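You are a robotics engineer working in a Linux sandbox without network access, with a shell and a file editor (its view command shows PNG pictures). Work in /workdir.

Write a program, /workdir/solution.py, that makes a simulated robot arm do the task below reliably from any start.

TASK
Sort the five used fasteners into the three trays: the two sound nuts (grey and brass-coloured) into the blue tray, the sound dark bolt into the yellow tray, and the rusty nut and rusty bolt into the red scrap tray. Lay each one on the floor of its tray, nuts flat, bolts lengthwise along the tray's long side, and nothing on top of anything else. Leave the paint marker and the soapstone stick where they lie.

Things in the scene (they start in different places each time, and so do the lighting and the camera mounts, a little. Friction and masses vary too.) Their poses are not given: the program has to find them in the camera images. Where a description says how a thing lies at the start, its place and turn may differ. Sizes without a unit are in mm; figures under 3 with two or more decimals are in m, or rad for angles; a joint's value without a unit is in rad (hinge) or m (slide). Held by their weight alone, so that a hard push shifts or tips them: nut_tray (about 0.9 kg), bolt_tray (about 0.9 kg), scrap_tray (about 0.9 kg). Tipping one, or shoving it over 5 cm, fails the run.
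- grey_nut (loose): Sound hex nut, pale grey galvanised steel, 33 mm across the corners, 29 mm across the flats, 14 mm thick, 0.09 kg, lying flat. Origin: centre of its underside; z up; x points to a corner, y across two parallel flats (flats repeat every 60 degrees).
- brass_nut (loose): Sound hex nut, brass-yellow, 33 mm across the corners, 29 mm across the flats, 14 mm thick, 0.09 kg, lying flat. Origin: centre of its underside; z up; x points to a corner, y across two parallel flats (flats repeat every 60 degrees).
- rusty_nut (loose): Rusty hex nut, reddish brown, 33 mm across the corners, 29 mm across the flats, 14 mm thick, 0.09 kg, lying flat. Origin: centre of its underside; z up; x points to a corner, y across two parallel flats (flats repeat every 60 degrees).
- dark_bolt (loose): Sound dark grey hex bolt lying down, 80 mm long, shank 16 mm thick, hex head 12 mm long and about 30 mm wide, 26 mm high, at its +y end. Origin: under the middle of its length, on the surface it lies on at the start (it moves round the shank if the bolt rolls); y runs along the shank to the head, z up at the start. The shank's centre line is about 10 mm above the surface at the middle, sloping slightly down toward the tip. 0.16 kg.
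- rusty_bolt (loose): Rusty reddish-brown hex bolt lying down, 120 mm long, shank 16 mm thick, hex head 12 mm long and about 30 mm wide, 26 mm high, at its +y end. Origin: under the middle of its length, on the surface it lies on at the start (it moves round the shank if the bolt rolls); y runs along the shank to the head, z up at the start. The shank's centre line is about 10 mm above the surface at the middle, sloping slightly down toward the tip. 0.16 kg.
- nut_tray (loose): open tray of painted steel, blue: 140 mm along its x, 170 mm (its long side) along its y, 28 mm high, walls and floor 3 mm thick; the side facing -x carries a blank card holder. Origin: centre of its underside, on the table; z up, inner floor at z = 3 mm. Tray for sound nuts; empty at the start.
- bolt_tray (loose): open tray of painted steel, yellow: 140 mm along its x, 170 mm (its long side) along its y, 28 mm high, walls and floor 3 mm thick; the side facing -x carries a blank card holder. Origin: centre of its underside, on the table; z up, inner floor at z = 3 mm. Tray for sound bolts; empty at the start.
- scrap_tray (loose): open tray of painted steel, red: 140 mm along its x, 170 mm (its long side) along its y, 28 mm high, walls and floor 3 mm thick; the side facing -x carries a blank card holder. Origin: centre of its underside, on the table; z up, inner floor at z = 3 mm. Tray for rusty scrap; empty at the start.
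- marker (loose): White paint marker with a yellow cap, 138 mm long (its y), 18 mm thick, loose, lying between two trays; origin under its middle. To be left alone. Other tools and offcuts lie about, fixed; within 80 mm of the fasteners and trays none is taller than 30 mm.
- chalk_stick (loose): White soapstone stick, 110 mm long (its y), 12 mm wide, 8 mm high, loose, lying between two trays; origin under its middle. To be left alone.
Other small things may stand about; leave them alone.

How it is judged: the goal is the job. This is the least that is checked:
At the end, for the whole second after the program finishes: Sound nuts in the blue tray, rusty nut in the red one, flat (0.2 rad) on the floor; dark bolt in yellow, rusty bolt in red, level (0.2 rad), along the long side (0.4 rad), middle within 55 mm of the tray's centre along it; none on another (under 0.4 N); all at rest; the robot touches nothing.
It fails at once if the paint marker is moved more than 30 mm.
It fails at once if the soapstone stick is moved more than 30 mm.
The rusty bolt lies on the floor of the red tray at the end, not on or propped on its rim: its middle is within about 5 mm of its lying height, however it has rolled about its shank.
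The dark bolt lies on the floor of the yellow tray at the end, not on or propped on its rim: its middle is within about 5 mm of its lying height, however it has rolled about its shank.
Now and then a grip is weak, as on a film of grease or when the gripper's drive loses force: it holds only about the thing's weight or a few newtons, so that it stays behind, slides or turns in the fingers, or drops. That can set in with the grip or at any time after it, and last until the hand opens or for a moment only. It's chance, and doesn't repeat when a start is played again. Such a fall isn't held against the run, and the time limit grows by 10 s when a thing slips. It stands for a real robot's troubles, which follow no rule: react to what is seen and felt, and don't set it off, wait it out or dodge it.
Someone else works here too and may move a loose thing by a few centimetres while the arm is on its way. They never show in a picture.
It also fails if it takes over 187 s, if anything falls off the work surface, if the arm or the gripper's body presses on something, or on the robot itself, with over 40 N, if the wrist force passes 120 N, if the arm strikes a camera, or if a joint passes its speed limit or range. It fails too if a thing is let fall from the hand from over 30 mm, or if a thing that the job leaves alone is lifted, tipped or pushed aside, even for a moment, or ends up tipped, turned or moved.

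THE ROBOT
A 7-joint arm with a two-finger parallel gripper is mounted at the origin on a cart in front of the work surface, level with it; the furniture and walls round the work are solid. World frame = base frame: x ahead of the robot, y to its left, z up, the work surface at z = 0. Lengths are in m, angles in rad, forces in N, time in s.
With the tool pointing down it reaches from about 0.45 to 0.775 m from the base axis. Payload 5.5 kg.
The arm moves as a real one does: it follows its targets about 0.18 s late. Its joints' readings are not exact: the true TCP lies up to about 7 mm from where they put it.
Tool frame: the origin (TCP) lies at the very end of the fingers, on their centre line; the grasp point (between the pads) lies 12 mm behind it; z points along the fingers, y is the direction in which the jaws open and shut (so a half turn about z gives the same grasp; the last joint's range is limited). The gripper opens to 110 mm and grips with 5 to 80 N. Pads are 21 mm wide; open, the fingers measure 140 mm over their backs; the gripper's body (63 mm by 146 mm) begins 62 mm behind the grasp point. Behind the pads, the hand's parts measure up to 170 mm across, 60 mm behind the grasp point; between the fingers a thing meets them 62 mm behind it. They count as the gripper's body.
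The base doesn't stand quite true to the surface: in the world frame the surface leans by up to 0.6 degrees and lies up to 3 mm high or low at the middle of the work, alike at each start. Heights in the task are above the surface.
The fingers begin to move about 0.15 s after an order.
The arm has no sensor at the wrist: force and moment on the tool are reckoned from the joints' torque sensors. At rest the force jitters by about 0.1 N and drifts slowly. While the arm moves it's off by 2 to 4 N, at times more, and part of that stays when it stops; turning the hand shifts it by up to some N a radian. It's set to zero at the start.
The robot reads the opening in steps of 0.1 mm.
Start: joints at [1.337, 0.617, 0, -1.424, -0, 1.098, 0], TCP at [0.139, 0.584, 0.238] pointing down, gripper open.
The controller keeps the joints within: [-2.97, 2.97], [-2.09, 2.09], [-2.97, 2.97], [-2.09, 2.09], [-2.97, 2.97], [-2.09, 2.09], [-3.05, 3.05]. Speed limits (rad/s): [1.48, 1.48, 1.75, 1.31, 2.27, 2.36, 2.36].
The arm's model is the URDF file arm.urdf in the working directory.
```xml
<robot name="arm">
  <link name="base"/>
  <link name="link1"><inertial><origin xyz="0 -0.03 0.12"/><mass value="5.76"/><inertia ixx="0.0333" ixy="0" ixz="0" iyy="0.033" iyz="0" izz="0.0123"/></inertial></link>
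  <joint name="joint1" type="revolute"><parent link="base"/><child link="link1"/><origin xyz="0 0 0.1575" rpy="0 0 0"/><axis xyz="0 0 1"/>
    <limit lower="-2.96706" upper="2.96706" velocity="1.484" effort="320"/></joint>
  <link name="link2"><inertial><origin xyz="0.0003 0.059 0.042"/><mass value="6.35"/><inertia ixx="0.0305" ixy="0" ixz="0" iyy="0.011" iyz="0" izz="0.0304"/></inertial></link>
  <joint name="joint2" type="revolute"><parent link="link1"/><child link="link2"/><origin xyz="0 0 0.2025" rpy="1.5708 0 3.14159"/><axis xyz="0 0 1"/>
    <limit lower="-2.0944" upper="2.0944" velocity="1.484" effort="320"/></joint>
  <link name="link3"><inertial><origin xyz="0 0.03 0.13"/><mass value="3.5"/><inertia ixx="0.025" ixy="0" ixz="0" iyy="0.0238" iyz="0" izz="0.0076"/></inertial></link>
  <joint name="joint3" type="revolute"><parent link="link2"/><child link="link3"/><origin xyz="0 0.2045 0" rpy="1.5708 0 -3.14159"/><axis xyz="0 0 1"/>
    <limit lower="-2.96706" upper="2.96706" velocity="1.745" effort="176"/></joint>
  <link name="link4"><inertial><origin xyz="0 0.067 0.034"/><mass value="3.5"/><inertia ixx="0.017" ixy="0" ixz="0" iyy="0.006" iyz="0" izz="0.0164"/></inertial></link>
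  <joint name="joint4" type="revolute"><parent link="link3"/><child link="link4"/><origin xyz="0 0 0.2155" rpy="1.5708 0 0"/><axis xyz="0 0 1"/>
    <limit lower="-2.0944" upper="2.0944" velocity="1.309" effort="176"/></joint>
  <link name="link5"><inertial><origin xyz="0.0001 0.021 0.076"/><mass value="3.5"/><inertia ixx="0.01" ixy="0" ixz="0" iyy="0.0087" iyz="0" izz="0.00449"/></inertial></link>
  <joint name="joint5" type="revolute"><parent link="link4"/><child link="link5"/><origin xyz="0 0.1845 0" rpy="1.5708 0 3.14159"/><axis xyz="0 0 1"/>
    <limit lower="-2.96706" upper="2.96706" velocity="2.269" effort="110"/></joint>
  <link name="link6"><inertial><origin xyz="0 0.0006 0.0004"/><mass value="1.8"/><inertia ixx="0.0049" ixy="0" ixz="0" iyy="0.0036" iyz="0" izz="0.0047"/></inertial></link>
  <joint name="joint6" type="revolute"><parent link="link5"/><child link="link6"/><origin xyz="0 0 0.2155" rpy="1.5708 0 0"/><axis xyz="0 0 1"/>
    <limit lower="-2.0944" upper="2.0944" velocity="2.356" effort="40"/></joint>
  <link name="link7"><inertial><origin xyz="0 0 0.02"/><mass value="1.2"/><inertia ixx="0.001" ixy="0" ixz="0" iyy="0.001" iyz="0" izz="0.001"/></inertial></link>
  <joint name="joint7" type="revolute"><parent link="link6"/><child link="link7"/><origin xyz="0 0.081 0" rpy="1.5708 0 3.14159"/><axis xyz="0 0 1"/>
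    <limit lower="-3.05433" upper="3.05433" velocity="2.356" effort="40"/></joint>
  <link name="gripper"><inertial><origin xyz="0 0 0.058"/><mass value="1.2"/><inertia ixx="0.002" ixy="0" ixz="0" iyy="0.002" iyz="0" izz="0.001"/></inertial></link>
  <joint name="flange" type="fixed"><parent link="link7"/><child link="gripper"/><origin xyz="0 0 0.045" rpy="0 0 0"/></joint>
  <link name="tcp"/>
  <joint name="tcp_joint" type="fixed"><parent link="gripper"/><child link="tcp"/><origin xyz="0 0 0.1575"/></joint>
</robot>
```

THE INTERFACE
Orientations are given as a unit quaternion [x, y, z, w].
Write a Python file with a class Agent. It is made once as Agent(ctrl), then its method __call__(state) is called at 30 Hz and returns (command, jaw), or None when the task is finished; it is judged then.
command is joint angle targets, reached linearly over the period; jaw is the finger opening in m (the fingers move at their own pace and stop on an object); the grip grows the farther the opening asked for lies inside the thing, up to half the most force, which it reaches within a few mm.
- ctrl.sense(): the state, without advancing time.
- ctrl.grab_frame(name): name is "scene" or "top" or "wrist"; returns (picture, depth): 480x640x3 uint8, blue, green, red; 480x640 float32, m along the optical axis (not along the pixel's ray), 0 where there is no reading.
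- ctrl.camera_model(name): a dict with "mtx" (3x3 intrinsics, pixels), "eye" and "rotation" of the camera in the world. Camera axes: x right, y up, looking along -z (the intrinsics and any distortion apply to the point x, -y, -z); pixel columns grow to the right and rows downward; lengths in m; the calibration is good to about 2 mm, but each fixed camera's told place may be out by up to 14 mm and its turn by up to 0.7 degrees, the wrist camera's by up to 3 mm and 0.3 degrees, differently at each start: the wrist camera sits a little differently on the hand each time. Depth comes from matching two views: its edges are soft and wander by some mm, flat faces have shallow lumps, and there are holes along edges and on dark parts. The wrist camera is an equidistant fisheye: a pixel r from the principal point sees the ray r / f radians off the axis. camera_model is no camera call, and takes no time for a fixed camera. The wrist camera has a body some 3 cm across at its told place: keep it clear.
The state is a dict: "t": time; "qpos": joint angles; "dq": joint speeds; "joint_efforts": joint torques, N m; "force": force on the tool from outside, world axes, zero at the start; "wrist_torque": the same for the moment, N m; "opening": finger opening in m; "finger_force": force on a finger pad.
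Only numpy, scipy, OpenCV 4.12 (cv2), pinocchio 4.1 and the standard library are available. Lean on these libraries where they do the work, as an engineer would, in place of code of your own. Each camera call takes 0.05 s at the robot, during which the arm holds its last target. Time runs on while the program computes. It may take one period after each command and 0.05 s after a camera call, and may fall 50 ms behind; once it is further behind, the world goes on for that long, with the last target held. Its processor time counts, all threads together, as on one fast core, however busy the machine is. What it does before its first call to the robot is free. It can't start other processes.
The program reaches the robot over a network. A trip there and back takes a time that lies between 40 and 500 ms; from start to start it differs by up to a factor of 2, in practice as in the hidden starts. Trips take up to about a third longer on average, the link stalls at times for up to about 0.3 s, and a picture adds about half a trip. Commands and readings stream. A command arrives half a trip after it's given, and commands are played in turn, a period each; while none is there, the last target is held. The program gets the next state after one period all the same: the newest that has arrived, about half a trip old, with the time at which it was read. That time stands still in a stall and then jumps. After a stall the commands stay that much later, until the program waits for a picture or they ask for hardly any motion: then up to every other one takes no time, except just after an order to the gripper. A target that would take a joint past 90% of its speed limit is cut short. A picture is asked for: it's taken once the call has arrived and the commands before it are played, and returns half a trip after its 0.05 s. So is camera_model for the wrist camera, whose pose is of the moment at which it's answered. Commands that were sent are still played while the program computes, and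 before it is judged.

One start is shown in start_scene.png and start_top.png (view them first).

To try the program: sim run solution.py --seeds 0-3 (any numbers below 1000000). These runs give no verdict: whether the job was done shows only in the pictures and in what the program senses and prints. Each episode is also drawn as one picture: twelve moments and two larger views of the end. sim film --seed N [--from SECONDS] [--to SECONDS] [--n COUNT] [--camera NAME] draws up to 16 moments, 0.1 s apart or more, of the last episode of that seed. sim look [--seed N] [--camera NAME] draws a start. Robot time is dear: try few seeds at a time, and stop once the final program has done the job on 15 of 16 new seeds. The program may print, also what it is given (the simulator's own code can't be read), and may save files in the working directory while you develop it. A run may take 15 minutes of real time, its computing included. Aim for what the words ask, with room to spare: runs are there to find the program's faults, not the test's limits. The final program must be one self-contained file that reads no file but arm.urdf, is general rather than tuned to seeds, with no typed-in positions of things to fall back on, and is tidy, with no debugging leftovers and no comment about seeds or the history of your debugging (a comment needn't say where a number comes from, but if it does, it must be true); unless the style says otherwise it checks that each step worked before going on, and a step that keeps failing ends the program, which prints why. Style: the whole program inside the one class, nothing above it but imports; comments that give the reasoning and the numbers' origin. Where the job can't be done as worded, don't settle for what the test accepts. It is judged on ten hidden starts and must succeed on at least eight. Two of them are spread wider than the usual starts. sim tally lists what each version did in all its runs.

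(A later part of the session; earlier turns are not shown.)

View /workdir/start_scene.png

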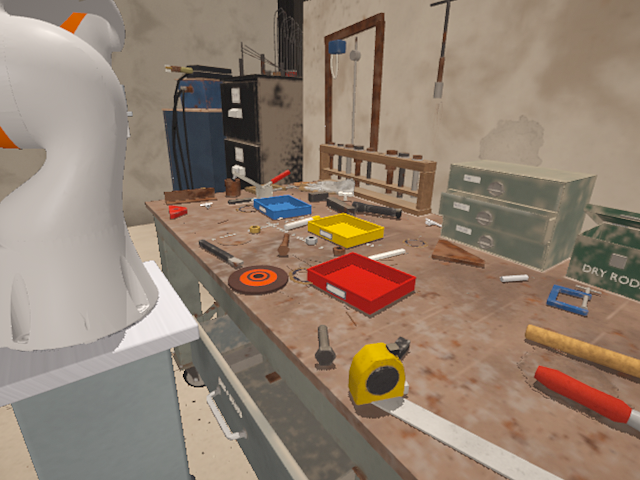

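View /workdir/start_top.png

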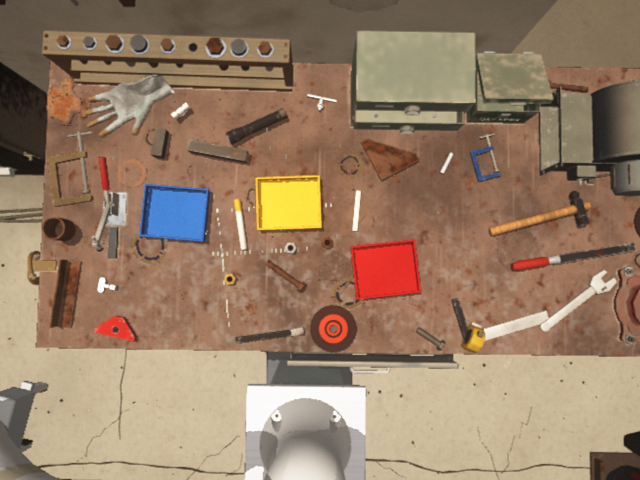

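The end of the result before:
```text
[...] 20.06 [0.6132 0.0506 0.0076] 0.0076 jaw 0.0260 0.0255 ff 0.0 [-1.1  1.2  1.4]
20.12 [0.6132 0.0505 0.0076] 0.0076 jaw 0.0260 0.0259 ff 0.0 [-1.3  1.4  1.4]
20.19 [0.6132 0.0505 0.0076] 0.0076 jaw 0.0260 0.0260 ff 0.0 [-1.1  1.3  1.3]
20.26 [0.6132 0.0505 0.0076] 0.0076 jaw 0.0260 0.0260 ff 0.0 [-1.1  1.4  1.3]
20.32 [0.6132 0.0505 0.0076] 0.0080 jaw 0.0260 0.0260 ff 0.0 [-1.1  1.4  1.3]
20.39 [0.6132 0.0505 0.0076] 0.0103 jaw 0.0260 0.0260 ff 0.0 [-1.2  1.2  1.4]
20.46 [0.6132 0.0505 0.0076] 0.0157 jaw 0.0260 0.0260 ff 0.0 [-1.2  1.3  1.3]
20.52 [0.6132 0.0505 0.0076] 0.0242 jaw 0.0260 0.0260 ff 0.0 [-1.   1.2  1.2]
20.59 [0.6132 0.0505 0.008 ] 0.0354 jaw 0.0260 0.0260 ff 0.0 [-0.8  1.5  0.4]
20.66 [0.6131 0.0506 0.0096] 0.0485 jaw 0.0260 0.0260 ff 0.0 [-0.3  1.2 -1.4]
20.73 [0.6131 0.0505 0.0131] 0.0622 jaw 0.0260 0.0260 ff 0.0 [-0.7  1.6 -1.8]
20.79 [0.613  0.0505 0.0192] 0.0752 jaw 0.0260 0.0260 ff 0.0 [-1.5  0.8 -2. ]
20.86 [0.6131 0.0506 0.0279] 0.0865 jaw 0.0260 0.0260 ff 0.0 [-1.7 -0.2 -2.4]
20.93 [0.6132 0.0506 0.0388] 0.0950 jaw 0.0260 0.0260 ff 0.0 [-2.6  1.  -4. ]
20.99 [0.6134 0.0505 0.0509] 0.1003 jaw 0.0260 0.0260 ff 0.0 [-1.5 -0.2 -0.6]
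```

```bash
cd /workdir; cat > dev/ed.py <<'E'
class Ed:
    def __init__(s): s.s=open('/workdir/solution.py').read()
    def __call__(s,a,b):
        assert s.s.count(a)==1,(a,s.s.count(a)); s.s=s.s.replace(a,b); open('/workdir/solution.py','w').write(s.s)
E
PYTHONPATH=dev python3 - <<'E'
from ed import Ed
rep=Ed()
rep("""    SQUEEZE = 0.002              # jaw order inside the fastener
""","""    SQUEEZE = 0.002              # jaw order inside the fastener; measured to give the full 40 N
    EASED = 0.0008               # the same for laying down: an early touch slides it in the pads
""")
rep("not self.gripping(self.held):","self.jaws_empty():")
rep("""        if self.gripping(part):
""","""        # Across its corners a nut is 4.5 mm wider; more than that is not the fastener alone.
        if not self.jaws_empty() and self.state["opening"] < self.width(part) + 0.006:
""")
rep('''    def gripping(self, part):
        """The jaws stand at about the fastener's width; empty ones close on to their order."""
        return -self.SQUEEZE * 0.75 < self.state["opening"] - self.width(part) < 0.008
''','''    def jaws_empty(self):
        """Empty jaws close on to their order and feel nothing; a weak grip still holds them apart."""
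        return self.state["opening"] < self.jaw + 0.0003 and self.state["finger_force"] < 0.5
''')
rep("""        if self.lost_at is None:
            yield from self.move(self.at_height(target, target[2] + 0.012), speed=0.2)
        if self.lost_at is None:
            if not (yield from self.move(target, speed=0.04, guarded=True)):
                self.note(part, "touched down early")
            yield from self.hold(0.15)
""","""        # Had the fastener just dropped, the fingertips would come down on it before the news
        # arrived. So they halt above its lying height (14 mm, or 20 mm at a bolt's balance point)
        # and go on only once the readings have caught up.
        halt = max(floor + (0.021 if part.length else 0.0155), target[2])
        if (yield from self.move(self.at_height(target, halt), speed=0.15, guarded=True)):
            self.jaw = self.width(part) - self.EASED
            yield from self.settle()
            if (yield from self.move(target, speed=0.05, guarded=True)):
                yield from self.hold(0.1)
                return
        if self.lost_at is None:
            self.note(part, "touched down early")
""")
rep('''A guarded move backs off and returns False if it meets something."""''','''A guarded move backs off and returns False if the hand meets
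        something or loses its load."""''')
rep("""            row = np.array([np.interp(u**3 * (10 - 15 * u + 6 * u**2), knots, c) for c in table.T])
            self.hand, self.q = row[:5], row[5:]
            yield
            # 12 N is three times the error of the force reading in motion.
            if guarded and self.state["force"][2] - resting > 12.0:
                touch = self.forward(self.state["qpos"]).translation[2]
                yield from self.move(self.at_height(self.hand, touch + 0.002), brief=True)
                return False
""","""            # 12 N is three times the error of the force reading in motion.
            if guarded and (self.state["force"][2] - resting > 12.0 or self.lost_at is not None):
                touch = self.forward(self.state["qpos"]).translation[2]
                yield from self.move(self.at_height(self.hand, touch + 0.002), brief=True)
                return False
            row = np.array([np.interp(u**3 * (10 - 15 * u + 6 * u**2), knots, c) for c in table.T])
            self.hand, self.q = row[:5], row[5:]
            yield
""")
rep("self.held, self.lost_at = part, None","self.held = part")
rep("        self.held = None\n        yield from self.set_jaw(max","        self.held = self.lost_at = None\n        yield from self.set_jaw(max")
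rep("""        poses = self.path(self.hand, goal)
        apart""","""        yield from self.rise(2 * self.RIM)
        poses = self.path(self.hand, goal)
        apart""")
rep("""    def set_jaw(self""","""    def settle(self):
        \"\"\"Waits until the readings show the arm at its target.\"\"\"
        began = self.state["t"]
        while np.abs(self.state["qpos"] - self.q).max() > 0.002 and self.state["t"] < began + 2.0:
            yield

    def set_jaw(self""")
E
sed -i 's/r=super().find(p,v,spot);s.say(f"  find {p.name} {r} "/r=super().find(p,v,spot);s.say(f"  find {p.name} {r} d={np.linalg.norm(p.pose.translation[:2]-spot) if r else 0:.3f} "/' dev/rec.py
sim run dev/rec.py --seeds 1-6 > out.txt; cat out.txt | cut -c1-170
```

```text
seed 1: stopped at 146.56 s: the program stopped with an error, or used up its computing time (146.56 s, 14.91 s of it while the program computed)
  peaks (forces smoothed over 0.04 s; joint_speed as a share of its limit): {'wrist_N': 29.38, 'joint_speed': 0.74}
  printed:
    Traceback (most recent call last):
      File "/workdir/dev/rec.py", line 22, in __call__
        k=int(abs([f for f in s.fr if f[:2]==('model','top')][0][2]['eye'][0])*1e6);pickle.dump((s.fr,s.log),open(f'data/r_{k}.pkl','wb'));print('saved',k)
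                                                                                    ~~~~~~~~~~~^^^^^^^^^^^^^^^^^^^^^^^^^^^^^^^^^^^^^^^^^^^
    OSError: [Errno 27] File too large
       7.8 s    find rusty bolt True d=0.022 [ 0.4676 -0.0968  0.0106] [ 0.0169 -0.0491  2.8464]
       9.2 s    find rusty bolt True d=0.000 [ 0.468  -0.0968  0.0106] [ 0.0243 -0.0473  2.848 ]
      14.7 s    hand True n=8740 [-0.008   0.     -0.0076]->[-0.0079 -0.0001 -0.0077] [-0.0001  0.002  -0.0018] F=40.0 w=0.0152
      20.2 s    find rusty bolt True d=0.004 [ 0.5878 -0.3785  0.0262] [-0.0274 -0.2695  3.025 ]
      20.2 s  rusty bolt: no room for the fingers
      23.1 s    find dark bolt True d=0.019 [ 0.3979 -0.2014  0.0107] [ 0.0166 -0.075   1.7388]
      24.5 s    find dark bolt True d=0.001 [ 0.3983 -0.2011  0.0108] [ 0.0037 -0.0763  1.739 ]
      31.5 s    hand True n=6833 [-0.008   0.     -0.0074]->[-0.0077 -0.0001 -0.0075] [ 0.0133 -0.0035 -0.0033] F=40.0 w=0.0152
      36.6 s    find dark bolt False d=0.000 
      36.6 s  dark bolt: not found
      44.0 s    find rusty nut True d=0.028 [0.4622 0.1325 0.0071] [ 0.001  -0.0001  0.1029]
      45.3 s    find rusty nut True d=0.002 [0.4609 0.1333 0.0071] [ 0.0056 -0.0012  0.1787]
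      51.9 s    hand True n=4023 [-0.      0.     -0.0041]->[-0.0001  0.0001 -0.0043] [0.0101 0.0109 0.0337] F=40.0 w=0.0282
      57.8 s    find rusty nut True d=0.001 [ 0.5748 -0.3257  0.0099] [0.0025 0.0061 0.8709]
      57.8 s  rusty nut lies in the red tray
      61.3 s    find grey nut True d=0.027 [0.4503 0.3779 0.0073] [0.0012 0.0078 0.6889]
      62.7 s    find grey nut True d=0.001 [0.4493 0.3788 0.0072] [ 0.0004 -0.0015  0.5826]
      68.0 s    hand True n=3998 [-0.      0.     -0.0042]->[ 0.0001  0.0001 -0.0044] [0.0106 0.005  0.0077] F=40.0 w=0.0282
      72.7 s    find grey nut True d=0.001 [0.7356 0.0281 0.0099] [ 0.0031 -0.0016  0.0335]
      72.7 s  grey nut lies in the blue tray
      75.4 s    find brass nut True d=0.024 [0.5201 0.0159 0.007 ] [ 0.0015 -0.0028  0.2741]
      76.7 s    find brass nut True d=0.001 [0.5209 0.0163 0.007 ] [0.0032 0.0032 0.4084]
      80.9 s    hand True n=3963 [-0.     0.    -0.004]->[ 0.0001  0.0001 -0.0042] [0.0053 0.0041 0.0152] F=40.0 w=0.0282
      85.6 s    find brass nut True d=0.002 [0.6797 0.0215 0.0099] [-0.0062 -0.0023  0.1043]
      85.6 s  brass nut lies in the blue tray
      87.7 s    find rusty bolt True d=0.023 [ 0.5872 -0.3787  0.0265] [ 0.0011 -0.2717  3.0225]
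      89.1 s    find rusty bolt True d=0.001 [ 0.5882 -0.3788  0.0263] [ 0.0088 -0.2704  3.0248]
      95.4 s    hand True n=8459 [-0.0077  0.     -0.0059]->[-0.0076 -0.     -0.0059] [0.     0.004  0.0001] F=40.0 w=0.0152
     101.0 s    find rusty bolt True d=0.003 [ 0.633  -0.3495  0.0135] [ 0.0381 -0.0469 -1.6954]
     101.0 s  rusty bolt lies in the red tray
     104.7 s    find dark bolt False d=0.000 
     107.2 s    find dark bolt False d=0.000 
     108.9 s    find dark bolt False d=0.000 
     108.9 s  dark bolt: not found
     116.4 s    find dark bolt False d=0.000 
     118.7 s    find dark bolt False d=0.000 
     120.5 s    find dark bolt False d=0.000 
     120.5 s  dark bolt: not found
     127.5 s    find dark bolt False d=0.000 
     130.0 s    find dark bolt False d=0.000 
     131.6 s    find dark bolt False d=0.000 
     131.6 s  dark bolt: not found
     139.1 s    find dark bolt False d=0.000 
     141.5 s    find dark bolt False d=0.000 
     143.2 s    find dark bolt True d=0.167 [0.5797 0.3357 0.0137] [ 0.0071 -0.0749  1.4957]
     143.2 s  dark bolt lies in the yellow tray
     145.7 s  all five fasteners lie in their trays
seed 2: ran (82.78 s, 5.83 s of it while the program computed)
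  peaks (forces smoothed over 0.04 s; joint_speed as a share of its limit): {'wrist_N': 8.65, 'joint_speed': 0.72}; upsets: ['grey_nut was moved 19 mm at 6.2 s']
  printed:
       7.0 s    find rusty bolt True d=0.015 [0.4835 0.0432 0.0107] [ 0.0111 -0.0481  0.554 ]
       8.3 s    find rusty bolt True d=0.001 [0.4822 0.0428 0.0106] [-0.0121 -0.0462  0.5526]
      13.2 s    hand True n=8155 [ 0.008   0.     -0.0076]->[ 0.0082  0.0002 -0.0077] [-0.0185  0.0053  0.004 ] F=40.0 w=0.0152
      18.6 s    find rusty bolt True d=0.004 [0.6729 0.04   0.0136] [-0.0134 -0.0463  1.6668]
      18.6 s  rusty bolt lies in the red tray
      21.3 s    find dark bolt True d=0.016 [ 0.3584 -0.2772  0.0108] [ 0.0098 -0.0774 -2.7303]
      22.6 s    find dark bolt True d=0.001 [ 0.3588 -0.2769  0.0108] [ 0.     -0.0745 -2.7269]
      29.0 s    hand True n=6779 [-0.008   0.     -0.0074]->[-0.0078  0.0001 -0.0076] [0.0042 0.002  0.0056] F=40.0 w=0.0152
      33.9 s    find dark bolt True d=0.001 [0.492  0.3007 0.0139] [-0.0045 -0.0744 -1.5253]
      33.9 s  dark bolt lies in the yellow tray
      35.3 s    find rusty nut True d=0.020 [0.4278 0.1043 0.0072] [-0.0042  0.0039  0.5177]
      36.6 s    find rusty nut True d=0.001 [0.4284 0.1046 0.0072] [ 0.0013 -0.0022  0.4997]
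      40.9 s    hand True n=3708 [-0.      0.     -0.0042]->[-0.0001  0.0004 -0.0044] [-0.0002  0.0099  0.0089] F=40.0 w=0.0282
      45.4 s    find rusty nut True d=0.002 [0.6131 0.0302 0.01  ] [ 0.0038 -0.0031  0.0589]
      45.4 s  rusty nut lies in the red tray
      46.6 s    find grey nut True d=0.016 [ 0.5452 -0.1264  0.007 ] [-0.0048 -0.01    0.2343]
      47.9 s    find grey nut True d=0.002 [ 0.547  -0.1251  0.007 ] [0.0025 0.0058 0.2414]
      52.1 s    hand True n=3710 [-0.     0.    -0.004]->[ 0.0002  0.0002 -0.0042] [ 0.0126 -0.0008  0.0107] F=40.0 w=0.0282
      56.6 s    find grey nut True d=0.001 [ 0.5631 -0.3641  0.0099] [-0.0046 -0.0053 -0.0031]
      56.6 s  grey nut lies in the blue tray
      60.5 s    find brass nut True d=0.014 [0.3065 0.3667 0.0074] [-0.002  -0.0012  0.1246]
      61.7 s    find brass nut True d=0.001 [0.3055 0.3674 0.0074] [0.0016 0.0021 0.3512]
      62.9 s    find brass nut True d=0.000 [0.3057 0.3675 0.0074] [ 0.004  -0.0007  0.3395]
      70.3 s    hand True n=3764 [-0.      0.     -0.0044]->[ 0.0003  0.0002 -0.0043] [0.0061 0.0165 0.0256] F=40.0 w=0.0282
      74.8 s    find brass nut True d=0.002 [ 0.5065 -0.3679  0.0099] [ 0.0019 -0.0011  0.0215]
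      74.8 s  brass nut lies in the blue tray
      79.1 s  all five fasteners lie in their trays
    saved 440990
seed 3: ran (79.13 s, 5.72 s of it while the program computed)
  peaks (forces smoothed over 0.04 s; joint_speed as a share of its limit): {'wrist_N': 8.56, 'joint_speed': 0.74}; upsets: ['grey_nut was moved 25 mm at 4.9 s']
  printed:
       6.1 s    find rusty bolt True d=0.004 [0.5084 0.182  0.0107] [ 0.0167 -0.0474  1.8857]
       7.4 s    find rusty bolt True d=0.002 [0.5089 0.1802 0.0105] [-0.0193 -0.0482  1.8836]
      13.0 s    hand True n=8453 [ 0.008   0.     -0.0075]->[ 0.0081  0.0001 -0.0076] [-0.0138  0.0091  0.0014] F=40.0 w=0.0152
      18.2 s    find rusty bolt True d=0.004 [ 0.4623 -0.2383  0.0135] [ 0.0105 -0.0486  1.4382]
      18.2 s  rusty bolt lies in the red tray
      20.6 s    find dark bolt True d=0.010 [ 0.2879 -0.3434  0.0108] [ 0.0178 -0.0722 -0.4807]
      22.0 s    find dark bolt True d=0.001 [ 0.2867 -0.3427  0.0106] [ 0.0117 -0.0749 -0.4757]
      28.9 s    hand True n=6401 [-0.0239  0.     -0.0076]->[-0.0255  0.     -0.0077] [-0.0165  0.0102  0.0042] F=40.0 w=0.0152
      33.7 s    find dark bolt True d=0.002 [ 0.6086 -0.0237  0.0136] [ 0.0089 -0.0752  1.6337]
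      33.7 s  dark bolt lies in the yellow tray
      36.0 s    find rusty nut True d=0.004 [0.3783 0.3216 0.0074] [0.0035 0.0058 0.55  ]
      37.2 s    find rusty nut True d=0.001 [0.3778 0.3228 0.0073] [0.005  0.0026 0.592 ]
      43.0 s    hand True n=4057 [ 0.      0.     -0.0043]->[ 0.0002 -0.0001 -0.0045] [-0.0156  0.0115  0.0107] F=40.0 w=0.0282
      47.4 s    find rusty nut True d=0.001 [ 0.4083 -0.2314  0.0101] [-0.0027 -0.007   0.8939]
      47.4 s  rusty nut lies in the red tray
      49.3 s    find grey nut True d=0.031 [0.4232 0.1108 0.0072] [-0.0007 -0.0032  0.1193]
      50.5 s    find grey nut True d=0.002 [0.4248 0.1104 0.0072] [-0.0031  0.0033  0.14  ]
      55.3 s    hand True n=4064 [-0.      0.     -0.0042]->[ 0.     -0.0002 -0.0043] [-0.0034  0.0064 -0.016 ] F=40.0 w=0.0282
      59.8 s    find grey nut True d=0.001 [0.5913 0.3675 0.0101] [ 0.0024  0.0093 -0.2701]
      59.8 s  grey nut lies in the blue tray
      62.5 s    find brass nut True d=0.010 [ 0.4143 -0.1013  0.007 ] [-0.0164 -0.0002  0.7184]
      63.7 s    find brass nut True d=0.001 [ 0.4157 -0.1008  0.0071] [-0.0002 -0.0032  0.7388]
      69.4 s    hand True n=4048 [-0.      0.     -0.0041]->[ 0.0002 -0.0002 -0.0042] [ 0.003  -0.004   0.0173] F=40.0 w=0.0282
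      73.8 s    find brass nut True d=0.002 [0.5329 0.3707 0.0103] [0.0045 0.0002 0.0022]
      73.8 s  brass nut lies in the blue tray
      75.5 s  all five fasteners lie in their trays
    saved 455324
seed 4: stopped at 155.94 s: the program stopped with an error, or used up its computing time (155.94 s, 18.61 s of it while the program computed)
  peaks (forces smoothed over 0.04 s; joint_speed as a share of its limit): {'wrist_N': 7.22, 'joint_speed': 0.73}
  printed:
    Traceback (most recent call last):
      File "/workdir/dev/rec.py", line 22, in __call__
        k=int(abs([f for f in s.fr if f[:2]==('model','top')][0][2]['eye'][0])*1e6);pickle.dump((s.fr,s.log),open(f'data/r_{k}.pkl','wb'));print('saved',k)
                                                                                    ~~~~~~~~~~~^^^^^^^^^^^^^^^^^^^^^^^^^^^^^^^^^^^^^^^^^^^
    OSError: [Errno 27] File too large
       7.9 s    find rusty bolt True d=0.013 [ 0.3386 -0.2544  0.0106] [ 0.0278 -0.0453 -1.0013]
       9.1 s    find rusty bolt True d=0.002 [ 0.338  -0.2528  0.0105] [ 0.0051 -0.0459 -1.0001]
      15.6 s    hand True n=7869 [ 0.008   0.     -0.0075]->[ 0.0084  0.0001 -0.0076] [-0.0007  0.0005  0.002 ] F=40.0 w=0.0152
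      20.8 s    find rusty bolt True d=0.002 [0.5801 0.2439 0.0136] [ 0.0265 -0.0477  1.5975]
      20.8 s  rusty bolt lies in the red tray
      22.9 s    find dark bolt True d=0.014 [0.4214 0.0991 0.0108] [ 0.0217 -0.0746 -1.5991]
      24.1 s    find dark bolt True d=0.001 [0.4216 0.0997 0.0108] [-0.0116 -0.0717 -1.6015]
      29.6 s    hand True n=6471 [-0.008   0.     -0.0074]->[-0.0082  0.0001 -0.0074] [-0.0089  0.0094 -0.0004] F=40.0 w=0.0152
      34.4 s    find dark bolt False d=0.000 
      34.4 s  dark bolt: not found
      44.0 s    find rusty nut True d=0.015 [ 0.5161 -0.1986  0.007 ] [-0.0003  0.0021  0.5135]
      45.1 s    find rusty nut True d=0.001 [ 0.5162 -0.1976  0.0069] [ 0.0017 -0.0014  0.6707]
      50.2 s    hand True n=3864 [-0.      0.     -0.0039]->[-0.0002  0.     -0.004 ] [ 0.0086  0.0019 -0.0021] F=40.0 w=0.0282
      54.5 s    find rusty nut True d=0.002 [0.5215 0.2422 0.0101] [ 0.005  -0.0156  0.1691]
      54.5 s  rusty nut lies in the red tray
      56.1 s    find grey nut True d=0.012 [ 0.5138 -0.0562  0.007 ] [-0.0018 -0.0019  0.6043]
      57.3 s    find grey nut True d=0.002 [ 0.5155 -0.0552  0.007 ] [ 0.0017 -0.0008  0.669 ]
      59.6 s  grey nut: slipped from the fingers
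      61.3 s    find grey nut True d=0.001 [ 0.5147 -0.0562  0.007 ] [ 0.     -0.0068  0.4191]
      62.5 s    find grey nut True d=0.002 [ 0.5157 -0.0547  0.007 ] [0.0086 0.006  0.7075]
      63.7 s    find grey nut True d=0.001 [ 0.515  -0.0553  0.007 ] [0.0047 0.002  0.7062]
      68.2 s    hand True n=3861 [-0.     0.    -0.004]->[-0.0004 -0.0001 -0.0038] [ 0.0028 -0.0046  0.0187] F=40.0 w=0.0282
      72.5 s    find grey nut True d=0.002 [ 0.6383 -0.337   0.0099] [-0.0002 -0.0052 -0.146 ]
      72.5 s  grey nut lies in the blue tray
      76.2 s    find brass nut True d=0.018 [0.3368 0.3342 0.0073] [-0.0003  0.0005 -0.1626]
      77.4 s    find brass nut True d=0.002 [0.3351 0.335  0.0074] [0.0001 0.0006 0.7645]
      79.7 s  brass nut: slipped from the fingers
      81.4 s    find brass nut True d=0.000 [0.3347 0.3347 0.0073] [0.002  0.0031 0.3769]
      82.6 s    find brass nut True d=0.001 [0.3355 0.3347 0.0073] [-0.0008  0.0014  0.8123]
      83.7 s    find brass nut True d=0.000 [0.3352 0.3347 0.0073] [0.014  0.0036 0.7937]
      90.7 s    hand True n=3827 [-0.      0.     -0.0043]->[-0.0002  0.     -0.0042] [0.0144 0.0057 0.0126] F=40.0 w=0.0282
      95.0 s    find brass nut True d=0.002 [ 0.5824 -0.3318  0.0099] [ 0.0109 -0.0139  0.927 ]
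      95.0 s  brass nut lies in the blue tray
      97.0 s    find dark bolt False d=0.000 
     100.2 s    find dark bolt False d=0.000 
     101.6 s    find dark bolt False d=0.000 
     101.6 s  dark bolt: not found
     110.4 s    find dark bolt False d=0.000 
     113.4 s    find dark bolt False d=0.000 
     115.0 s    find dark bolt False d=0.000 
     115.0 s  dark bolt: not found
     123.3 s    find dark bolt False d=0.000 
     126.4 s    find dark bolt False d=0.000 
     127.9 s    find dark bolt False d=0.000 
     127.9 s  dark bolt: not found
     137.3 s    find dark bolt False d=0.000 
     139.9 s    find dark bolt False d=0.000 
     141.3 s    find dark bolt False d=0.000 
     141.3 s  dark bolt: not found
     149.3 s    find dark bolt False d=0.000 
     153.3 s    find dark bolt False d=0.000 
     155.9 s    find dark bolt False d=0.000 
     155.9 s  giving up: dark bolt not sorted in 6 tries (not found)
seed 5: ran (85.03 s, 5.88 s of it while the program computed)
  peaks (forces smoothed over 0.04 s; joint_speed as a share of its limit): {'wrist_N': 8.08, 'joint_speed': 0.73}
  printed:
       6.0 s    find rusty bolt True d=0.010 [0.3973 0.1866 0.0109] [ 0.0469 -0.048   2.5272]
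       7.3 s    find rusty bolt True d=0.001 [0.3974 0.1872 0.0109] [ 0.0148 -0.0488  2.523 ]
      13.0 s    hand True n=8494 [-0.008   0.     -0.0076]->[-0.0081 -0.0001 -0.0078] [ 0.0001 -0.0058  0.0018] F=40.0 w=0.0152
      18.1 s    find rusty bolt True d=0.004 [ 0.5033 -0.2541  0.0136] [-0.0129 -0.047   1.4172]
      18.1 s  rusty bolt lies in the red tray
      20.1 s    find dark bolt True d=0.007 [0.5331 0.1078 0.0107] [ 0.0074 -0.0749  2.4971]
      21.4 s    find dark bolt True d=0.000 [0.5331 0.1081 0.0108] [-0.0148 -0.0756  2.4974]
      25.8 s    hand True n=6408 [-0.008   0.     -0.0074]->[-0.0077 -0.0001 -0.0076] [-0.038  -0.0048  0.0078] F=40.0 w=0.0152
      30.5 s    find dark bolt True d=0.003 [ 0.6981 -0.0234  0.0138] [ 0.006  -0.0749  1.6766]
      30.5 s  dark bolt lies in the yellow tray
      32.5 s    find rusty nut True d=0.004 [ 0.5367 -0.0341  0.0071] [-0.0024  0.0034 -0.2583]
      33.7 s    find rusty nut True d=0.001 [ 0.5366 -0.0335  0.007 ] [-0.0039  0.0034  0.0623]
      34.9 s    find rusty nut True d=0.000 [ 0.5365 -0.033   0.007 ] [0.0002 0.0033 0.0836]
      37.2 s  rusty nut: slipped from the fingers
      39.0 s    find rusty nut True d=0.001 [ 0.5351 -0.0327  0.0071] [-0.0129  0.0051 -0.0064]
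      40.1 s    find rusty nut True d=0.001 [ 0.5363 -0.0335  0.007 ] [-0.0079  0.0006  0.0727]
      44.4 s    hand True n=3900 [-0.     0.    -0.004]->[ 0.0002 -0.0002 -0.0043] [0.0072 0.0094 0.0184] F=40.0 w=0.0282
      48.6 s    find rusty nut True d=0.002 [ 0.4503 -0.2433  0.01  ] [-0.0086 -0.0001 -0.0919]
      48.6 s  rusty nut lies in the red tray
      50.3 s    find grey nut True d=0.010 [0.4297 0.0703 0.0072] [-0.0009 -0.008   0.8322]
      51.5 s    find grey nut True d=0.001 [0.4296 0.071  0.0072] [ 0.0041 -0.0019  0.7986]
      55.8 s    hand True n=3975 [-0.      0.     -0.0042]->[ 0.     -0.0001 -0.0045] [ 0.0053  0.008  -0.003 ] F=40.0 w=0.0282
      60.1 s    find grey nut True d=0.001 [0.563  0.2841 0.0101] [-0.0046 -0.0048  0.0115]
      60.1 s  grey nut lies in the blue tray
      63.1 s    find brass nut True d=0.002 [ 0.4443 -0.3998  0.0071] [0.0022 0.0032 0.6088]
      64.3 s    find brass nut True d=0.001 [ 0.4443 -0.3992  0.007 ] [0.003  0.0008 0.4091]
      66.6 s  brass nut: slipped from the fingers
      68.3 s    find brass nut True d=0.003 [ 0.4417 -0.3998  0.007 ] [ 0.0045 -0.0055  0.4706]
      69.5 s    find brass nut True d=0.002 [ 0.4441 -0.3994  0.007 ] [-0.0003  0.0126  0.4162]
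      75.9 s    hand True n=3948 [-0.     0.    -0.004]->[ 0.0001  0.0002 -0.0043] [-0.0072  0.0071  0.0042] F=40.0 w=0.0282
      80.3 s    find brass nut True d=0.001 [0.5081 0.2911 0.0102] [-0.0084  0.0025  0.6606]
      80.3 s  brass nut lies in the blue tray
      82.0 s  all five fasteners lie in their trays
    saved 428494
seed 6: ran (77.78 s, 6.33 s of it while the program computed)
  peaks (forces smoothed over 0.04 s; joint_speed as a share of its limit): {'wrist_N': 8.17, 'joint_speed': 0.74}
  printed:
       6.1 s    find rusty bolt True d=0.004 [0.3968 0.2718 0.0109] [-0.0179 -0.0453 -1.0597]
       7.4 s    find rusty bolt True d=0.001 [0.3968 0.2724 0.0109] [ 0.0231 -0.0456 -1.0577]
      14.2 s    hand True n=8936 [-0.008   0.     -0.0076]->[-0.0083 -0.0001 -0.0078] [-0.0001  0.008  -0.0021] F=40.0 w=0.0152
      19.5 s    find rusty bolt True d=0.003 [ 0.5863 -0.2766  0.0136] [ 0.0056 -0.046  -1.6361]
      19.5 s  rusty bolt lies in the red tray
      21.9 s    find dark bolt True d=0.004 [ 0.4818 -0.1188  0.0106] [-0.0108 -0.0722  0.247 ]
      23.2 s    find dark bolt True d=0.000 [ 0.4814 -0.1191  0.0106] [-0.0047 -0.0745  0.2513]
      28.8 s    hand True n=6424 [ 0.008   0.     -0.0074]->[ 0.0081  0.     -0.0075] [0.0059 0.008  0.0008] F=40.0 w=0.0152
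      33.6 s    find dark bolt True d=0.004 [0.6445 0.3064 0.0138] [-0.0098 -0.0748  1.6703]
      33.6 s  dark bolt lies in the yellow tray
      36.8 s    find rusty nut True d=0.002 [ 0.4466 -0.0452  0.0071] [0.0027 0.0018 0.7627]
      38.0 s    find rusty nut True d=0.001 [ 0.4469 -0.0445  0.0071] [-0.0002  0.0058 -0.1682]
      42.7 s    hand True n=3841 [ 0.      0.     -0.0041]->[-0.0002 -0.0001 -0.0043] [-0.0043  0.0062 -0.0153] F=40.0 w=0.0282
      47.4 s    find rusty nut True d=0.002 [ 0.5255 -0.2704  0.0099] [ 0.0001 -0.0035 -0.065 ]
      47.4 s  rusty nut lies in the red tray
      49.4 s    find grey nut True d=0.003 [0.4641 0.0958 0.0072] [-0.0019 -0.0066  0.5987]
      50.6 s    find grey nut True d=0.001 [0.4654 0.0956 0.0071] [0.0035 0.0007 0.5078]
      54.6 s    hand True n=3848 [-0.      0.     -0.0041]->[-0.0002 -0.0001 -0.0044] [ 0.0078  0.0084 -0.0202] F=40.0 w=0.0282
      59.0 s    find grey nut True d=0.002 [0.6361 0.0304 0.01  ] [-0.0018 -0.0077  0.0475]
      59.0 s  grey nut lies in the blue tray
      61.0 s    find brass nut True d=0.004 [ 0.4262 -0.2644  0.0071] [-0.0043  0.0011  0.5448]
      62.3 s    find brass nut True d=0.001 [ 0.4273 -0.2647  0.007 ] [0.0043 0.0014 0.5688]
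      66.9 s    hand True n=3839 [-0.     0.    -0.004]->[-0.     -0.0001 -0.0043] [-0.0026  0.0006  0.0187] F=14.4 w=0.0284
      71.4 s    find brass nut True d=0.001 [0.5797 0.03   0.01  ] [ 0.009  -0.0024 -0.1199]
      71.4 s  brass nut lies in the blue tray
      74.2 s  all five fasteners lie in their trays
    saved 432723
seed 1 drawn, picture: /workdir/pics/film_22_1.png
seed 2 drawn, picture: /workdir/pics/film_22_2.png
seed 3 drawn, picture: /workdir/pics/film_22_3.png
seed 4 drawn, picture: /workdir/pics/film_22_4.png
seed 5 drawn, picture: /workdir/pics/film_22_5.png
seed 6 drawn, picture: /workdir/pics/film_22_6.png
6 run
```

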